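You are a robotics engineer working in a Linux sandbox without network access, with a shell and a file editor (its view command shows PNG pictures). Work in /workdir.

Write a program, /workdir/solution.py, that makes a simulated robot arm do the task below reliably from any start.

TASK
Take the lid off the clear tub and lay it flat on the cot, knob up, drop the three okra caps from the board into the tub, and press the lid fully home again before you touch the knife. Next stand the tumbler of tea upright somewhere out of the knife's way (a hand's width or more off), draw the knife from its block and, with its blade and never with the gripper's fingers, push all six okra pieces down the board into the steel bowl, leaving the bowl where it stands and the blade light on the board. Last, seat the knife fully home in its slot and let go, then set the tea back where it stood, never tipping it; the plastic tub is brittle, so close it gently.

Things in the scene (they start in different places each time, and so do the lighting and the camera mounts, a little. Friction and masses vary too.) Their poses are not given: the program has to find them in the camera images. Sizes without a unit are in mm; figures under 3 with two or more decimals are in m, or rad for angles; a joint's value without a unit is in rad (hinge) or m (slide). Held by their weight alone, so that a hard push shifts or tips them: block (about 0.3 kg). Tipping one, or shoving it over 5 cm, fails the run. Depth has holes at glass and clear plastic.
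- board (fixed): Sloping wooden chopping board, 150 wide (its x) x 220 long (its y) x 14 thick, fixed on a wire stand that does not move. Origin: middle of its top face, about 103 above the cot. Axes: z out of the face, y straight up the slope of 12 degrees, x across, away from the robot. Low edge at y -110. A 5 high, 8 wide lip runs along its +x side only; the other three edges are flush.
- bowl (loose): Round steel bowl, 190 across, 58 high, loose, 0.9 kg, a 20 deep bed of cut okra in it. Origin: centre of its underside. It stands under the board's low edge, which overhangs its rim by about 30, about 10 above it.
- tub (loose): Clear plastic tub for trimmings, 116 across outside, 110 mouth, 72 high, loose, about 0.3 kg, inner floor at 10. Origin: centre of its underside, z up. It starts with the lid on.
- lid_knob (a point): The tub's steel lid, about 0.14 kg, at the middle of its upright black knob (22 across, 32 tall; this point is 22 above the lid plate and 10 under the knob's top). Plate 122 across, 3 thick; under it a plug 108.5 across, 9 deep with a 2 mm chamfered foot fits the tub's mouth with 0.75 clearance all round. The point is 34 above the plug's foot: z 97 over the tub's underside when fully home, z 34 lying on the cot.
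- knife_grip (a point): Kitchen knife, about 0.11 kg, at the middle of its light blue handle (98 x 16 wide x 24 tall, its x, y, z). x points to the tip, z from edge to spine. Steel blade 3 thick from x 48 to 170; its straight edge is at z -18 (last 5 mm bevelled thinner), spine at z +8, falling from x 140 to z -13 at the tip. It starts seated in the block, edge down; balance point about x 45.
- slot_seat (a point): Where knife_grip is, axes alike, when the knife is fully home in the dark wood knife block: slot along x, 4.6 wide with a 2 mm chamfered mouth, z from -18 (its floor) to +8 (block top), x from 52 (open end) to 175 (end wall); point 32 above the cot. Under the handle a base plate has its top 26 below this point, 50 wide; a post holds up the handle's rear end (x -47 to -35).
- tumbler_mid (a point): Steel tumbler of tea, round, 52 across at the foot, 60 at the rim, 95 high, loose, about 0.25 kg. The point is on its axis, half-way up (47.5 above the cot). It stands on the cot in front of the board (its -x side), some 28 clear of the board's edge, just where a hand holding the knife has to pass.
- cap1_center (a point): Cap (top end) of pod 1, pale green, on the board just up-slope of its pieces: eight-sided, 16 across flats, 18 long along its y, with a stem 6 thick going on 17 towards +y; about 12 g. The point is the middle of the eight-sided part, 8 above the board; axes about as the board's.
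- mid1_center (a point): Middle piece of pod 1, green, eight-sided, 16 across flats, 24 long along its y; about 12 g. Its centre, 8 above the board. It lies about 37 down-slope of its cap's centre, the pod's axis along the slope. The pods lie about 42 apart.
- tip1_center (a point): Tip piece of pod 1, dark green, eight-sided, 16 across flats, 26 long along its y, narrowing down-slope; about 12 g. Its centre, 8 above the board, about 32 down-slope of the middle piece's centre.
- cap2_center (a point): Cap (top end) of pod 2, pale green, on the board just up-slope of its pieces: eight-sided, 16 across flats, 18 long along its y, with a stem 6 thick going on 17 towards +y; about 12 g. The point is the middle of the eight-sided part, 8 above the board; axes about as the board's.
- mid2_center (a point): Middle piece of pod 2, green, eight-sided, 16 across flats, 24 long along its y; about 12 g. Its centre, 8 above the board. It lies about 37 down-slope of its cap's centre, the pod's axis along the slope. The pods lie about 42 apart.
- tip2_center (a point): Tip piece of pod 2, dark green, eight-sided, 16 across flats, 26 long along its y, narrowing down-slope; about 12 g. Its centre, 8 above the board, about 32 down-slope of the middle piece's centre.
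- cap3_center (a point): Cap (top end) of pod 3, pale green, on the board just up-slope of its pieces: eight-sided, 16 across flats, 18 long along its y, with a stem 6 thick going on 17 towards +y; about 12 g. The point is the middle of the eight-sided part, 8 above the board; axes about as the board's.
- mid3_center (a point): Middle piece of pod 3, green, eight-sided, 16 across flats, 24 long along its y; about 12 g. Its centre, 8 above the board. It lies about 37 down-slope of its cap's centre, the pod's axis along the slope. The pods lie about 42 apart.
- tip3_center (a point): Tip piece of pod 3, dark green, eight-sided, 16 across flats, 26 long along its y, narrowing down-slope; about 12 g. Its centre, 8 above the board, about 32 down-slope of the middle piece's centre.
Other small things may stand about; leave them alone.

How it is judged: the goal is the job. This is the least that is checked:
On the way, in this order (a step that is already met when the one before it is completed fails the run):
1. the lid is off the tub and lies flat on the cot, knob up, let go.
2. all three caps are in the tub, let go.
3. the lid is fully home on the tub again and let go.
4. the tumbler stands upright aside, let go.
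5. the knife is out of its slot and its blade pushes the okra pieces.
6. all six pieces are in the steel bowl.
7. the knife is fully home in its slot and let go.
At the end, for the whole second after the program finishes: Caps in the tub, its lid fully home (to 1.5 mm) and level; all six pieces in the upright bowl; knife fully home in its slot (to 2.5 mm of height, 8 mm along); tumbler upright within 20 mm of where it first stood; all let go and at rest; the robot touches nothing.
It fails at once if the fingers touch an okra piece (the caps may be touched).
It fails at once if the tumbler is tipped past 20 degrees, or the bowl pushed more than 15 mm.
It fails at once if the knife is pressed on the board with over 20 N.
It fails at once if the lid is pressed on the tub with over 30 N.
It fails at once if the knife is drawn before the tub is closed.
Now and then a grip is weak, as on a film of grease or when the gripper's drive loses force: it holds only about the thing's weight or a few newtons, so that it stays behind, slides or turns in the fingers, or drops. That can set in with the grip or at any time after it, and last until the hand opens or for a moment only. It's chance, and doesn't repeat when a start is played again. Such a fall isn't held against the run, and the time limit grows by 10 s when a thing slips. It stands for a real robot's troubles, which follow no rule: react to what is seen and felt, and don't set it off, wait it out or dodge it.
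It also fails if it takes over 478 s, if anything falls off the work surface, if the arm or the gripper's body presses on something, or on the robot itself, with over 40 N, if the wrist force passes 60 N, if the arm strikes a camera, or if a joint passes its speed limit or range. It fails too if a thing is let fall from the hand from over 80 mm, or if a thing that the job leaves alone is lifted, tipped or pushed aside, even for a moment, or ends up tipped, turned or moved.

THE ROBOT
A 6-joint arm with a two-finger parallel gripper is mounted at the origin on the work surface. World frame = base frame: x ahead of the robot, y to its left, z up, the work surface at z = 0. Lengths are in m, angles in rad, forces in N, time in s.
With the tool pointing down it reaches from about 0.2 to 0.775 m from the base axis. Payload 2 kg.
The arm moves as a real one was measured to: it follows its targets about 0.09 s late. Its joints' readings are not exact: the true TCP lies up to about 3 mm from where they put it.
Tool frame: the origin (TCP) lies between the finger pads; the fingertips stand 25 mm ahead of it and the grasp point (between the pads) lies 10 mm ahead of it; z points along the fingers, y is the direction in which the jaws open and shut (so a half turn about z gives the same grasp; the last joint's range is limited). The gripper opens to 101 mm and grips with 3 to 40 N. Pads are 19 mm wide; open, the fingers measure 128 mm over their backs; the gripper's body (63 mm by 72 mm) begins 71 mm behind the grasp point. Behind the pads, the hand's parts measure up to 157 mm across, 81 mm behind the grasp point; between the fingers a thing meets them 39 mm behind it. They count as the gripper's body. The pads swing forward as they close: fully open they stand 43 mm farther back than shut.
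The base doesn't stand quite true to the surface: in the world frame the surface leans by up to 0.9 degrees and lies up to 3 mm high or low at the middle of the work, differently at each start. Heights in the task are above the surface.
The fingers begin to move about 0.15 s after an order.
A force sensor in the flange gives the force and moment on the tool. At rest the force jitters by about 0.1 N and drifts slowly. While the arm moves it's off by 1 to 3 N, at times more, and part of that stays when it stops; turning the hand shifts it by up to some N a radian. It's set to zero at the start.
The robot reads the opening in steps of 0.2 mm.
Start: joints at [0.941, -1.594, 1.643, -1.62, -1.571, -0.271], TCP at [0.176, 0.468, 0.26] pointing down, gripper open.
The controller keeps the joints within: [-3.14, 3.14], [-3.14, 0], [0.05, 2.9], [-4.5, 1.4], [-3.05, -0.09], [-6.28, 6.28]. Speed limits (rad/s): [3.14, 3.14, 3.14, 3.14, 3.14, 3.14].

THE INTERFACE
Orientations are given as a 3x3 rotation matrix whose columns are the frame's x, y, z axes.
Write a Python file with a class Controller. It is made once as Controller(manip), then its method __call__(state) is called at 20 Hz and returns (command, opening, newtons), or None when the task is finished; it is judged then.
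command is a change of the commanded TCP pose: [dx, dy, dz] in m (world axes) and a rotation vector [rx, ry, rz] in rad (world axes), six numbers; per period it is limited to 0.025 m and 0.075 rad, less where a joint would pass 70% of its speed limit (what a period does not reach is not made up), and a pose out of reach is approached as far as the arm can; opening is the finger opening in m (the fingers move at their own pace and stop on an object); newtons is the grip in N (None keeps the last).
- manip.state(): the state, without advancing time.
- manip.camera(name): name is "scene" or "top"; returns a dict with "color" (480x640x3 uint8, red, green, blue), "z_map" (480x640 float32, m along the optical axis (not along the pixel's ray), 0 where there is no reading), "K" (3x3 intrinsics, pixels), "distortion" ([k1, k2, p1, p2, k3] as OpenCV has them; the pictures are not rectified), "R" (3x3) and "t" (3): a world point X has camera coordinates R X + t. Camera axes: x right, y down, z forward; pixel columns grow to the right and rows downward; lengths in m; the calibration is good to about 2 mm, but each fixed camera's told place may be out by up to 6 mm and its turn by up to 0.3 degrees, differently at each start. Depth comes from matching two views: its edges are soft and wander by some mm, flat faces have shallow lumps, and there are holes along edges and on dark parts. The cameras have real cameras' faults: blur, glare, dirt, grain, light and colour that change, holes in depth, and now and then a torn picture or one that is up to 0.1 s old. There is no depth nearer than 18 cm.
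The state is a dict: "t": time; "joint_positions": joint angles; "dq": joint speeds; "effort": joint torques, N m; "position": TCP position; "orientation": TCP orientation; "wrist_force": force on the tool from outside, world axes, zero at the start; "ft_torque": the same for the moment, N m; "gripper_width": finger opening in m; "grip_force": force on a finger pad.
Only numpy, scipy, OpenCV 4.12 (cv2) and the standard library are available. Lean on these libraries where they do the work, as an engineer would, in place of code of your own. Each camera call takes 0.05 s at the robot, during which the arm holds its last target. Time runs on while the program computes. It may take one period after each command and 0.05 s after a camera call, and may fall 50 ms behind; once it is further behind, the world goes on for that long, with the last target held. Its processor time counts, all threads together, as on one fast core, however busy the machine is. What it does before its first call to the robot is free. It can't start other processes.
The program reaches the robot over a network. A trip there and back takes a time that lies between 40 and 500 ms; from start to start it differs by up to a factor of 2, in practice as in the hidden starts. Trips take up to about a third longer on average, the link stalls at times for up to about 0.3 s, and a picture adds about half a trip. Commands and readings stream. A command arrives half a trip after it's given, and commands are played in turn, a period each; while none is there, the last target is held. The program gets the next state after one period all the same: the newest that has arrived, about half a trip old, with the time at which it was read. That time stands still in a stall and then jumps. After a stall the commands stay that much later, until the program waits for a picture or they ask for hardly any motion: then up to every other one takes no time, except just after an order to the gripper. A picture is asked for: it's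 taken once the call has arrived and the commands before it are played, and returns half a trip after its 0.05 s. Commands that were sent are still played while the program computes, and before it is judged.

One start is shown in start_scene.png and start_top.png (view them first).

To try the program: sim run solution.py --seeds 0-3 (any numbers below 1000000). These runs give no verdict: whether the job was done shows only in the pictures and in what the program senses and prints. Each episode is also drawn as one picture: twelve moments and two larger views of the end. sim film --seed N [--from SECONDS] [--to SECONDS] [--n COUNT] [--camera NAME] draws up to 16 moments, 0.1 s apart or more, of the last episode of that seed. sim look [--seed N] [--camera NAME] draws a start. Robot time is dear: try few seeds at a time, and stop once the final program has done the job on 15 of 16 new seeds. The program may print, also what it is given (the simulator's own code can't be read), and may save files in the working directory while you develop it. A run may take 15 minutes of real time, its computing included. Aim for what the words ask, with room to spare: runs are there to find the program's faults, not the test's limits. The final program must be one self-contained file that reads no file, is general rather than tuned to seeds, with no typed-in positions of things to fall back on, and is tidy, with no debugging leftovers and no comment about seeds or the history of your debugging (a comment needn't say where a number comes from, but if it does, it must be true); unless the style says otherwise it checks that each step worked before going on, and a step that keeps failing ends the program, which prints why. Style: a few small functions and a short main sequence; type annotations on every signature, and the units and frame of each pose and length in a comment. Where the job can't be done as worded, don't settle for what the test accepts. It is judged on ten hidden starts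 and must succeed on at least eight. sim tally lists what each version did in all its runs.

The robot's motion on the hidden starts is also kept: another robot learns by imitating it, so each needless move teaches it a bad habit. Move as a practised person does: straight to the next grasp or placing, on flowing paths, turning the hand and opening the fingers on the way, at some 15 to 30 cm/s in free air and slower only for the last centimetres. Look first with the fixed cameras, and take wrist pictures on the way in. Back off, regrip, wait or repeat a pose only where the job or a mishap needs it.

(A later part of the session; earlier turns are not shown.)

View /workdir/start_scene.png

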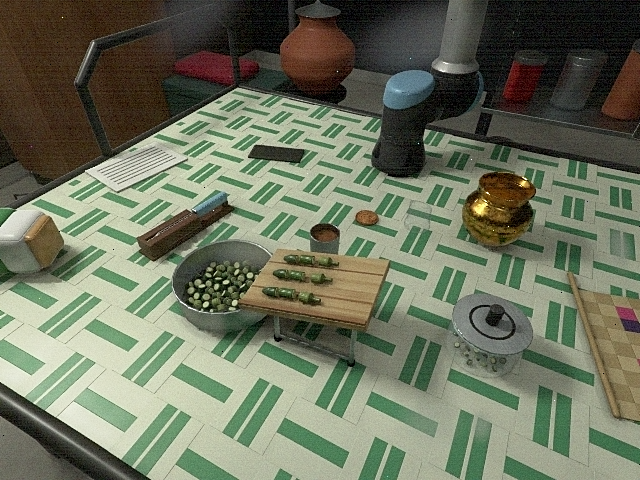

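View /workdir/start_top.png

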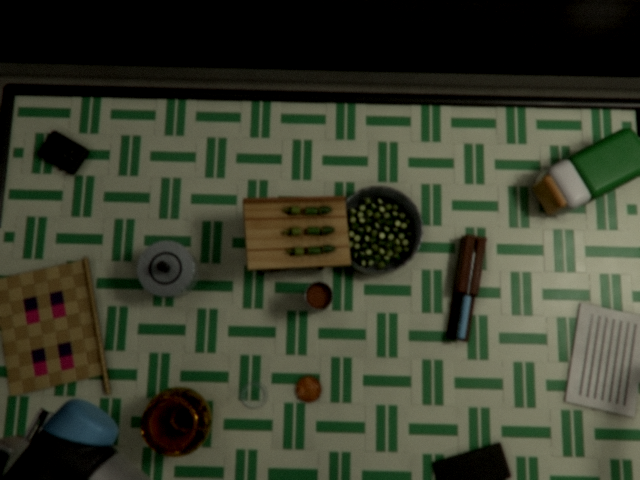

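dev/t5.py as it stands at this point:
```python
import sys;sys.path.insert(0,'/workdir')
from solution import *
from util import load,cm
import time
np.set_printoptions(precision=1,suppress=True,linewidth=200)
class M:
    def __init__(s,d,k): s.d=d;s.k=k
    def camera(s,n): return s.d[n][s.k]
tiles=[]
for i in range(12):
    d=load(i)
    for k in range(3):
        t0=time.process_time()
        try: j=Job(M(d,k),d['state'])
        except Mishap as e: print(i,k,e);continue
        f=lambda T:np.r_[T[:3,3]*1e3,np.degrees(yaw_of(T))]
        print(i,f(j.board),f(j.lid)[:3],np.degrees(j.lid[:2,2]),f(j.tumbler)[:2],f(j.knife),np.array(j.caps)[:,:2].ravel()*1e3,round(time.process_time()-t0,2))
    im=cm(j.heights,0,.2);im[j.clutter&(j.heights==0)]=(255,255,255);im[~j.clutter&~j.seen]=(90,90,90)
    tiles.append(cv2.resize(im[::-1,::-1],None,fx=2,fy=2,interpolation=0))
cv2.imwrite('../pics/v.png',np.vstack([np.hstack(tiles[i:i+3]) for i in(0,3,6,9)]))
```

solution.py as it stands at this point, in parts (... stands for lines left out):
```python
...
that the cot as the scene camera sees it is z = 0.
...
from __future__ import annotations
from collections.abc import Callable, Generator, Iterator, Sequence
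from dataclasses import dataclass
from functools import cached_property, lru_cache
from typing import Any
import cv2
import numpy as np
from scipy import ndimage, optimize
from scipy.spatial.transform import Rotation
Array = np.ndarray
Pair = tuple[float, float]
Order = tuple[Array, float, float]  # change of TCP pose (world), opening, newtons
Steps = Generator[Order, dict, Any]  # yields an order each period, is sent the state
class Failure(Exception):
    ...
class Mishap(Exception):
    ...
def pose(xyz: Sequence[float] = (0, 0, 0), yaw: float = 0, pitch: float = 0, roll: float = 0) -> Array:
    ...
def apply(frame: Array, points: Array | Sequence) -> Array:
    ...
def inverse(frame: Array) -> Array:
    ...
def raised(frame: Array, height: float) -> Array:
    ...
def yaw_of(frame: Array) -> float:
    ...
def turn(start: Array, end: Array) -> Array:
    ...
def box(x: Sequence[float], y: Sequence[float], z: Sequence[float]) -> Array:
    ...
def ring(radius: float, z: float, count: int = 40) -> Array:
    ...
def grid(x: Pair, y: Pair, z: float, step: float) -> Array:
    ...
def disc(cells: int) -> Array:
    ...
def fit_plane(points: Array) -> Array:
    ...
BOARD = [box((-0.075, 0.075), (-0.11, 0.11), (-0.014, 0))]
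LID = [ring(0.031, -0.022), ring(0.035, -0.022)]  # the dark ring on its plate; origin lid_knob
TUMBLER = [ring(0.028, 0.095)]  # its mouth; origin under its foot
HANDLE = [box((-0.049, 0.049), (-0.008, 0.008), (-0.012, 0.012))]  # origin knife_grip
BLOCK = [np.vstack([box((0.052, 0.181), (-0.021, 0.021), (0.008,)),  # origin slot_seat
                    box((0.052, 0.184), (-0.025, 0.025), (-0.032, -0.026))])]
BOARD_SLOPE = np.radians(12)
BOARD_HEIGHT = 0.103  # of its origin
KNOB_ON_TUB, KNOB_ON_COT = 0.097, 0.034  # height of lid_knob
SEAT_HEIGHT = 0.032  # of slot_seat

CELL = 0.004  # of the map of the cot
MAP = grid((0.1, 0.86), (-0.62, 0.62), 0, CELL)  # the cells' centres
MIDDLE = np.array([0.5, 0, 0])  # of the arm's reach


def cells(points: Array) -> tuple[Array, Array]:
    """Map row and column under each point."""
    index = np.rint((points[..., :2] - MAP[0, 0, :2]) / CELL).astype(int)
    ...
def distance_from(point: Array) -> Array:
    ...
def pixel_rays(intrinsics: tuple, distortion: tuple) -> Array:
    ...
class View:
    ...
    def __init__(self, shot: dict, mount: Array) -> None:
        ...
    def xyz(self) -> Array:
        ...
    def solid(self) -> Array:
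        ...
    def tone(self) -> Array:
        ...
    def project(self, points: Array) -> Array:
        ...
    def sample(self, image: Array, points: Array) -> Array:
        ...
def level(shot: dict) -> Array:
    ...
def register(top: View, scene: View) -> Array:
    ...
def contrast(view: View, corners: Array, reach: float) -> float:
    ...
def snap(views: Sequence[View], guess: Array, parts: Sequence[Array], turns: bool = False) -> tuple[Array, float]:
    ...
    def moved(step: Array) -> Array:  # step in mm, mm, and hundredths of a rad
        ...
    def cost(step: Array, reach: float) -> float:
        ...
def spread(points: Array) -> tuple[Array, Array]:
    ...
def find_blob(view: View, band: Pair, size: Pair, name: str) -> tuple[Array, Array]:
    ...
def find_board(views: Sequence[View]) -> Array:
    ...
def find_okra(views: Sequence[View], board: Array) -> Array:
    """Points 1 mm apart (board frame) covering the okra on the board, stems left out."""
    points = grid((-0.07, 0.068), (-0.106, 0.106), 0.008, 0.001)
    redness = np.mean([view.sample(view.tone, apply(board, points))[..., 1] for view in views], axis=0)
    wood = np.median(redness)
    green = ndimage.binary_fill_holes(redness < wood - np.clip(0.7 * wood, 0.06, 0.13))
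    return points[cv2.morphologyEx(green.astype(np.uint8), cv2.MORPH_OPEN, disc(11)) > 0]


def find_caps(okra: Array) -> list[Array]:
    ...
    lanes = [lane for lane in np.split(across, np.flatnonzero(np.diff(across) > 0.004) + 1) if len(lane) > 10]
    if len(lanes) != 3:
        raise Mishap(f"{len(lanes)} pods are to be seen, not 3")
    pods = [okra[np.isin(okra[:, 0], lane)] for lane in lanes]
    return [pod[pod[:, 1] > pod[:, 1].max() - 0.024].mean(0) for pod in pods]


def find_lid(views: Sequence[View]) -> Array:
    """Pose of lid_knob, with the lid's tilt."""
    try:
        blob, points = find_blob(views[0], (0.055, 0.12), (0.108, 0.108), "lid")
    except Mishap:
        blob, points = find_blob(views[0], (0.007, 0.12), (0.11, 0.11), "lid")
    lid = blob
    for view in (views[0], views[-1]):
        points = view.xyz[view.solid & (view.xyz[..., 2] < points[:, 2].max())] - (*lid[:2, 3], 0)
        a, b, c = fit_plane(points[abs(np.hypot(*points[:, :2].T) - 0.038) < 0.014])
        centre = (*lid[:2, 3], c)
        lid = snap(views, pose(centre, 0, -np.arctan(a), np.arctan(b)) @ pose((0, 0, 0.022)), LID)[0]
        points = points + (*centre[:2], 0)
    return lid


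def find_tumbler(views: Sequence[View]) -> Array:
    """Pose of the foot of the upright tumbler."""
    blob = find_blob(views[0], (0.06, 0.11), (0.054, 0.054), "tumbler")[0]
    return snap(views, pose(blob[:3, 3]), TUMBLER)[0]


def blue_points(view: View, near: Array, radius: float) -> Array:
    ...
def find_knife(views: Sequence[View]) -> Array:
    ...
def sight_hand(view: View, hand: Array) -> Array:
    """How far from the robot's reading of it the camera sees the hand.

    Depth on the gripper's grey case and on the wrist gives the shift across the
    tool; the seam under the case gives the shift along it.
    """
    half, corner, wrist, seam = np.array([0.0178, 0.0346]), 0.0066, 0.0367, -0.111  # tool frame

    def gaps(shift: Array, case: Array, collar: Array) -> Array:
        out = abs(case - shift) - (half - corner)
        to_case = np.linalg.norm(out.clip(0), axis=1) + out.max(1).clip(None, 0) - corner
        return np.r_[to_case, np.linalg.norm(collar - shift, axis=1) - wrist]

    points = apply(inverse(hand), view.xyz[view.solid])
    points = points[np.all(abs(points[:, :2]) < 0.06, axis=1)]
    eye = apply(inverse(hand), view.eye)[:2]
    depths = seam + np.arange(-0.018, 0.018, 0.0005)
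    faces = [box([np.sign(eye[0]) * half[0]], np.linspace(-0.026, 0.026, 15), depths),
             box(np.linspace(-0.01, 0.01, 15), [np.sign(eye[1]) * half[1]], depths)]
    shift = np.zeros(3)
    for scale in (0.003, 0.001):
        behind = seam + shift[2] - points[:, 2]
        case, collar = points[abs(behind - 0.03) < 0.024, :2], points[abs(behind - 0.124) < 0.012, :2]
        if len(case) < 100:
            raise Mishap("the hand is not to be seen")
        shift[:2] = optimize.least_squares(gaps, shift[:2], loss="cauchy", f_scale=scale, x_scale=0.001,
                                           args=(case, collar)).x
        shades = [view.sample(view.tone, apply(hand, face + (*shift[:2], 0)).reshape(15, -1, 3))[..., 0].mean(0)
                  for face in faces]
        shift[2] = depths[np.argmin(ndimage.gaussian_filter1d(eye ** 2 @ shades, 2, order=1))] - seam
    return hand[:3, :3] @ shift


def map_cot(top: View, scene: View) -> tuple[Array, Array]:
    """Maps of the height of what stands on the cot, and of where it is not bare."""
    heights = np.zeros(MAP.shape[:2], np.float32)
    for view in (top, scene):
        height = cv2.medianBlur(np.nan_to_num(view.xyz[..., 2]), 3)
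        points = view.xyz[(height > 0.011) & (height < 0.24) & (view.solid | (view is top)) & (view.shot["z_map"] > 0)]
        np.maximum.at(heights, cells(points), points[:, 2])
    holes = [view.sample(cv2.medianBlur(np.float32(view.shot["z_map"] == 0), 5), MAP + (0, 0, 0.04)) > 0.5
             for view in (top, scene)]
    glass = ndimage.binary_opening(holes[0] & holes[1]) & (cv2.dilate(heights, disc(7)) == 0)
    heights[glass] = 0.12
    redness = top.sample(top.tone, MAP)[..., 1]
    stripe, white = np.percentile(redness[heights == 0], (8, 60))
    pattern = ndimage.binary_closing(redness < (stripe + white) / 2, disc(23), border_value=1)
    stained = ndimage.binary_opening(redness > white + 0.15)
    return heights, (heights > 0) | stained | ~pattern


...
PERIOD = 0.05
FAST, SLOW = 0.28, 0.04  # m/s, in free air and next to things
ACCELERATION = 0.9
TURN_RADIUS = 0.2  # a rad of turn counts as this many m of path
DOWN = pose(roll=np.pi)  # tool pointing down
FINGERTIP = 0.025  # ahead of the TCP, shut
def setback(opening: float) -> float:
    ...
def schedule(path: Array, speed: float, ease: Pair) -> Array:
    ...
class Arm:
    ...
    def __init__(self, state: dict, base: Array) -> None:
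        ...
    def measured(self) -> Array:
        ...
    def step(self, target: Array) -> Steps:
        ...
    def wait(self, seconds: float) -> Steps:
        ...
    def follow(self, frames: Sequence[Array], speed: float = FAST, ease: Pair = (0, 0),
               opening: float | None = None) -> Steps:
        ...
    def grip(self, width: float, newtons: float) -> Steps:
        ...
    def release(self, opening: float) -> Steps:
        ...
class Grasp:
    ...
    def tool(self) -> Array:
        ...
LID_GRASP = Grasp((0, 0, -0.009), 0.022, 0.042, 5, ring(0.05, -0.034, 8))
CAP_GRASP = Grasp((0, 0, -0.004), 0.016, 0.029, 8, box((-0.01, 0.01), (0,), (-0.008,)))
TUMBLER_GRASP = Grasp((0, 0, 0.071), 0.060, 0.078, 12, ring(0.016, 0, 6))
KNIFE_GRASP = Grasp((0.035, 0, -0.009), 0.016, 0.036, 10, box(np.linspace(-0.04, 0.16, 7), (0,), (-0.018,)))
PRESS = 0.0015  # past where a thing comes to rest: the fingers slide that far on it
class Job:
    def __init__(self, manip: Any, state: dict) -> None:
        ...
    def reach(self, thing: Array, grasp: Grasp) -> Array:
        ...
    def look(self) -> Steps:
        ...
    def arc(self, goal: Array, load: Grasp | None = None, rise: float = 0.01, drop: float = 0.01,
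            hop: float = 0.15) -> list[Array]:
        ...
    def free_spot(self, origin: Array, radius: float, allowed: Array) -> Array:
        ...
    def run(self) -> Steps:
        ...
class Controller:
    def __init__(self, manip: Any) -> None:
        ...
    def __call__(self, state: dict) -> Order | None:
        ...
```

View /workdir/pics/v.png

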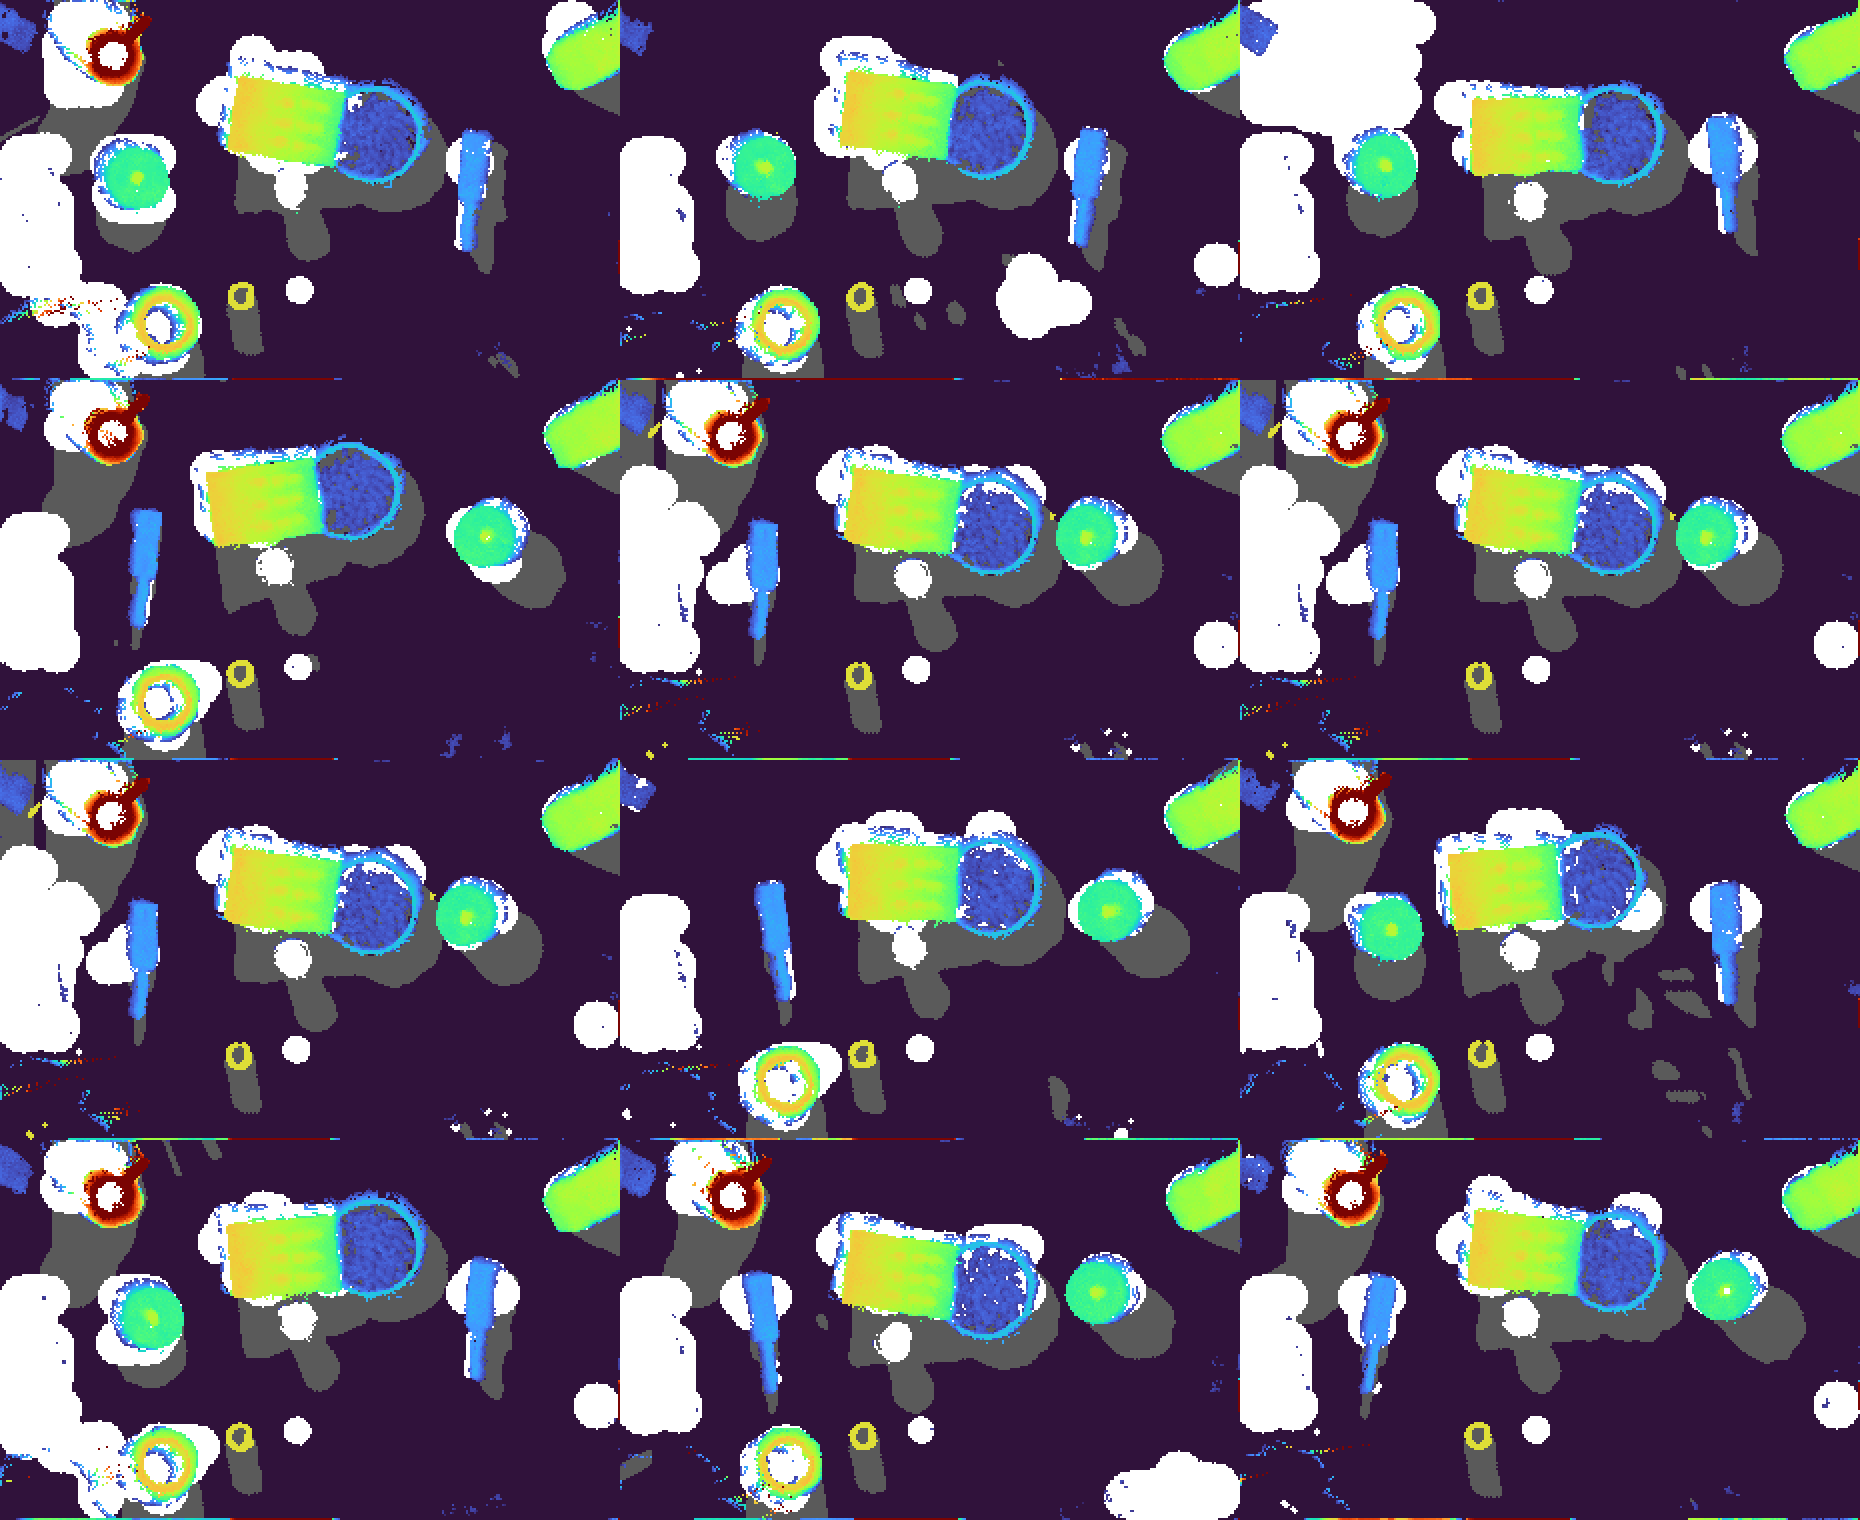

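```bash
cd /workdir; python3 - <<'E'
import re
s=open('solution.py').read()
a=s.index('def find_lid');b=s.index('def find_tumbler')
s=s[:a]+'''def fit_lid(views: Sequence[View], guess: Array) -> Array:
    """Pose of lid_knob near a guessed point: height and tilt from the plate, place from its dark ring."""
    points = views[-1].xyz[views[-1].solid] - guess + (0, 0, 0.022)
    points = points[(abs(np.hypot(*points[:, :2].T) - 0.038) < 0.016) & (abs(points[:, 2]) < 0.025)]
    if len(points) < 150:
        raise Mishap("the lid's plate is not to be seen")
    a, b, c = fit_plane(points)
    plate = pose(guess + (0, 0, c - 0.022), 0, -np.arctan(a), np.arctan(b))
    step, slack = 0.0005, 24  # slack in steps
    window = grid((-0.054, 0.0541), (-0.054, 0.0541), 0, step)
    off_ring = (np.hypot(window[..., 0], window[..., 1])[slack:-slack, slack:-slack] - 0.033) / 0.0025
    ridge = np.float32((off_ring ** 2 - 1) * np.exp(-off_ring ** 2 / 2))
    match = np.mean([cv2.matchTemplate(view.sample(view.tone, apply(plate, window))[..., 0], ridge,
                                       cv2.TM_CCOEFF_NORMED) for view in views], axis=0)
    _, score, _, (column, row) = cv2.minMaxLoc(match)
    print(round(score,2),end=' ')
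    return plate @ pose(((row - slack) * step, (column - slack) * step, 0.022))


def find_lid(views: Sequence[View]) -> Array:
    """Pose of lid_knob, on the tub or off it."""
    try:
        blob, points = find_blob(views[0], (0.055, 0.12), (0.108, 0.108), "lid")
    except Mishap:
        blob, points = find_blob(views[0], (0.007, 0.12), (0.11, 0.11), "lid")
    return fit_lid(views, np.r_[blob[:2, 3], np.median(points[:, 2]) + 0.022])


'''+s[b:]
s=re.sub(r'LID = \[ring.*\n','',s)
s=s.replace('grid((-0.07, 0.068), (-0.106, 0.106)','grid((-0.063, 0.068), (-0.104, 0.104)')
s=s.replace('(view.solid | (view is top)) & (view.shot["z_map"] > 0)]','view.solid]')
s=s.replace('''    stripe, white = np.percentile(redness[heights == 0], (8, 60))
    pattern = ndimage.binary_closing(redness < (stripe + white) / 2, disc(23), border_value=1)
    stained = ndimage.binary_opening(redness > white + 0.15)
''','''    stripes = cv2.morphologyEx(redness, cv2.MORPH_BLACKHAT, disc(11)) > 0.1
    pattern = cv2.morphologyEx(stripes.astype(np.uint8), cv2.MORPH_CLOSE, disc(21)) > 0
    stained = ndimage.binary_opening(redness > np.percentile(redness[heights == 0], 60) + 0.15)
''')
s=s.replace('(-0.62, 0.62)','(-0.66, 0.66)')
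open('solution.py','w').write(s)
E
cd dev; python3 t5.py | cut -c1-150; sed -i '/print(round(score,2)/d' ../solution.py
```

View /workdir/pics/v.png

```text
0.36 0 [612.   44.4 103.   -8.9] [500.9 342.6  96.1] [ 1.  -0.1] [476.5  37.5] [ 407.5 -317.3   32.    -4.9] [-39.5   9.1  -1.5   5.5  40.2   8.5] 0.9
0.36 0 [612.   44.3 103.   -8.8] [501.  342.8  96.4] [0.9 0.1] [476.5  37.7] [ 407.5 -317.4   32.    -4.9] [-39.6   9.9  -1.3   6.4  40.2   8.4] 0.91
0.37 0 [612.   44.4 103.   -8.9] [500.6 342.7  96.1] [0.8 0. ] [476.6  37.5] [ 407.5 -317.4   32.    -4.8] [-39.5   9.8  -1.4   6.   39.9   9.3] 0.86
0.34 1 [624.4  60.1 103.   -7.9] [521.2 327.3  96.7] [-0.   0.1] [489.   52.5] [ 413.4 -305.3   32.    -7.3] [-39.7   8.3   0.6  13.1  44.    9.6] 0.8
0.34 1 [624.2  60.3 103.   -7.7] [521.1 327.5  96.5] [-0.4 -0. ] [488.7  52.4] [ 413.4 -305.4   32.    -7.2] [-39.6   9.1   0.6  12.3  44.1   9.3] 0.8
0.34 1 [624.2  60.1 103.   -7.7] [521.1 327.9  96.6] [-0.5  0.6] [488.8  52.5] [ 413.4 -305.3   32.    -7.3] [-39.5   9.2   0.7  13.1  44.1   9.4] 0.7
0.38 2 [583.2  44.  103.    1.5] [525.1 326.8  96.6] [ 0.6 -0.5] [450.4  37.1] [ 439.2 -358.4   32.     4.4] [-38.8   6.3  -0.7   9.6  44.2   8.5] 0.9
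0.38 2 [583.5  44.  103.    1.4] [525.  327.2  96.5] [-0.3 -0.2] [450.3  37.3] [ 439.2 -358.6   32.     4.5] [-38.9   6.4  -0.9  10.4  43.6   9.1] 0.9
0.38 2 [583.3  44.  103.    1.5] [525.3 326.8  96.6] [ 0.2 -0.3] [450.5  37.3] [ 439.4 -358.3   32.     4.5] [-38.8   6.3  -0.6  10.3  44.1   8.4] 0.7
0.24 3 [610.2  87.1 103.    7.9] [ 543.7 -352.7   96.6] [0.5 0.3] [480.6  62.3] [413.6 337.2  32.   -6.8] [-43.9   8.1  -3.1  11.2  43.9   8.2] 0.66
0.24 3 [610.3  86.9 103.    7.9] [ 543.6 -353.8   95.7] [ 0.7 -0.8] [480.5  62.3] [413.7 337.3  32.   -6.9] [-43.9   8.2  -3.1  11.3  43.7   7.4] 0.69
0.25 3 [610.3  87.  103.    8. ] [ 543.3 -352.7   96.6] [ 0.4 -0. ] [480.4  62.1] [413.5 337.1  32.   -6.8] [-43.9   9.   -3.1  11.2  43.8   7.3] 0.76
0.34 4 [591.4  50.5 103.   -7.2] [ 544.9 -315.7   95.6] [ 0.9 -1.3] [453.7  30.9] [387.4 334.5  32.   -2.6] [-38.9   9.3   3.3  12.3  42.3  11.6] 0.89
0.34 4 [591.8  51.3 103.   -7.4] [ 545.3 -315.4   95.6] [ 1.6 -0.1] [453.5  31. ] [387.  334.   32.   -2.3] [-39.1   8.2   3.1  11.5  42.   10.5] 0.93
0.35 4 [591.4  50.6 103.   -7.1] [ 545.2 -315.6   95.8] [ 1.4 -0.6] [453.8  31.1] [387.4 334.5  32.   -2.6] [-39.2   9.1   4.   13.3  42.3  11.5] 0.87
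0.28 5 [622.5  76.2 103.   -3.7] [ 556.8 -346.7   96.2] [-0.9  0.2] [487.3  49.4] [393.5 316.2  32.    4.2] [-40.   14.   -2.8  11.7  40.6  12.4] 1.0
0.27 5 [622.4  76.1 103.   -3.7] [ 556.7 -347.    96.5] [-0.8 -0.2] [487.3  49.2] [393.5 316.2  32.    4.2] [-40.   13.1  -3.2  11.   41.   12.3] 0.75
0.28 5 2 the knife's handle is not to be seen
0.32 6 [608.2  84.5 103.   -5.3] [ 538.3 -318.4   95.7] [-0.6 -0.2] [471.2  75.3] [392.7 317.2  32.    2.6] [-37.8  12.8  -0.3   8.8  41.4  11.1] 0.93
0.32 6 1 the knife block is not to be seen
0.32 6 [608.1  84.4 103.   -5.3] [ 538.2 -318.8   95.3] [-0.7 -0.6] [471.2  75.3] [392.6 317.1  32.    2.6] [-37.8  12.   -0.2   9.   41.6  11. ] 0.86
0.25 7 [609.5  48.4 103.   -1.9] [ 555.3 -359.3   96.7] [0.2 0.9] [475.5  40.2] [426.1 291.8  32.    8.3] [-41.4   7.3  -2.8   8.3  40.5  13.1] 0.93
0.26 7 [609.4  48.4 103.   -1.9] [ 555.8 -360.1   96.1] [ 1.3 -0.6] [475.8  40.4] [426.  291.7  32.    8.3] [-41.    7.2  -2.4   9.4  40.5  14. ] 0.87
0.26 7 [609.8  48.5 103.   -1.8] [ 555.4 -359.8   96.4] [ 1.  -0.2] [475.7  40.4] [426.1 291.7  32.    8.3] [-40.9   6.5  -2.8   9.9  40.4  13. ] 0.77
0.38 8 [601.9  86.3 103.    5.4] [518.2 314.8  96.9] [ 0.6 -0.2] [469.6  54. ] [ 423.2 -357.5   32.     2.7] [-43.8   8.1  -2.8   4.7  40.    7.2] 0.9
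0.35 8 [602.2  86.4 103.    5.3] [518.4 314.6  96.5] [-0.  -0.6] [469.5  54. ] [ 422.8 -357.3   32.     2.7] [-43.9   7.9  -3.1   4.9  39.5   7. ] 0.7
0.35 8 [602.   86.3 103.    5.4] [517.9 315.2  96.5] [ 0.2 -0.1] [469.5  54. ] [ 422.6 -357.    32.     2.7] [-43.7   8.4  -2.9   5.   39.9   7.3] 0.8
0.36 9 [621.2  49.  103.    5.2] [501.  311.7  96.3] [-0.4  0.2] [490.2  23.4] [ 429.9 -334.9   32.    -4.8] [-40.8  13.3   1.1  10.3  40.2   8.4] 1.0
0.37 9 [621.1  48.9 103.    5.3] [501.2 312.1  96.4] [-0.2  0.3] [489.9  23.6] [ 430.2 -334.7   32.    -4.8] [-40.9  14.8   1.4  10.4  40.    8.4] 0.8
0.36 9 [621.   48.9 103.    5.3] [500.6 312.1  96.1] [-0.3  0.4] [490.   23.4] [ 430.  -335.    32.    -4.8] [-41.   13.4   1.3  10.3  40.3   9.2] 0.7
0.28 10 [585.8  55.1 103.   -8.3] [ 551.6 -336.8   95.4] [-0.2  0.2] [453.4  67. ] [404.7 316.3  32.    7.7] [-40.8  12.3  -2.    7.4  38.4  10.5] 0.9
0.28 10 [585.9  55.1 103.   -8.4] [ 551.3 -336.7   95.6] [-1.1  0.1] [453.4  67. ] [404.5 316.2  32.    7.7] [-40.7  11.8  -2.2   6.7  38.4  10.5] 0.8
0.28 10 [585.8  55.2 103.   -8.4] [ 551.4 -336.3   96. ] [-0.6  1. ] [453.3  66.9] [404.3 316.2  32.    7.7] [-41.   10.8  -2.    6.2  38.6   9.2] 0.7
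0.22 11 [628.3  46.2 103.   -6.4] [ 557.3 -350.1   96.3] [ 0.4 -0.1] [497.   56.7] [399.7 354.5  32.   -8.5] [-41.4   9.1  -2.   12.   39.5   7.2] 0.9
0.22 11 [628.1  46.3 103.   -6.3] [ 557.2 -349.9   96.1] [0.3 0.6] [496.9  56.7] [399.8 354.5  32.   -8.5] [-41.1   9.1  -1.6  12.   39.5   7.1] 0.9
0.21 11 [628.   46.3 103.   -6.3] [ 556.6 -350.5   96.2] [ 0.2 -0.2] [497.   56.6] [399.9 354.9  32.   -8.6] [-41.3   9.1  -1.8  11.2  39.5   7.1] 0.8
```

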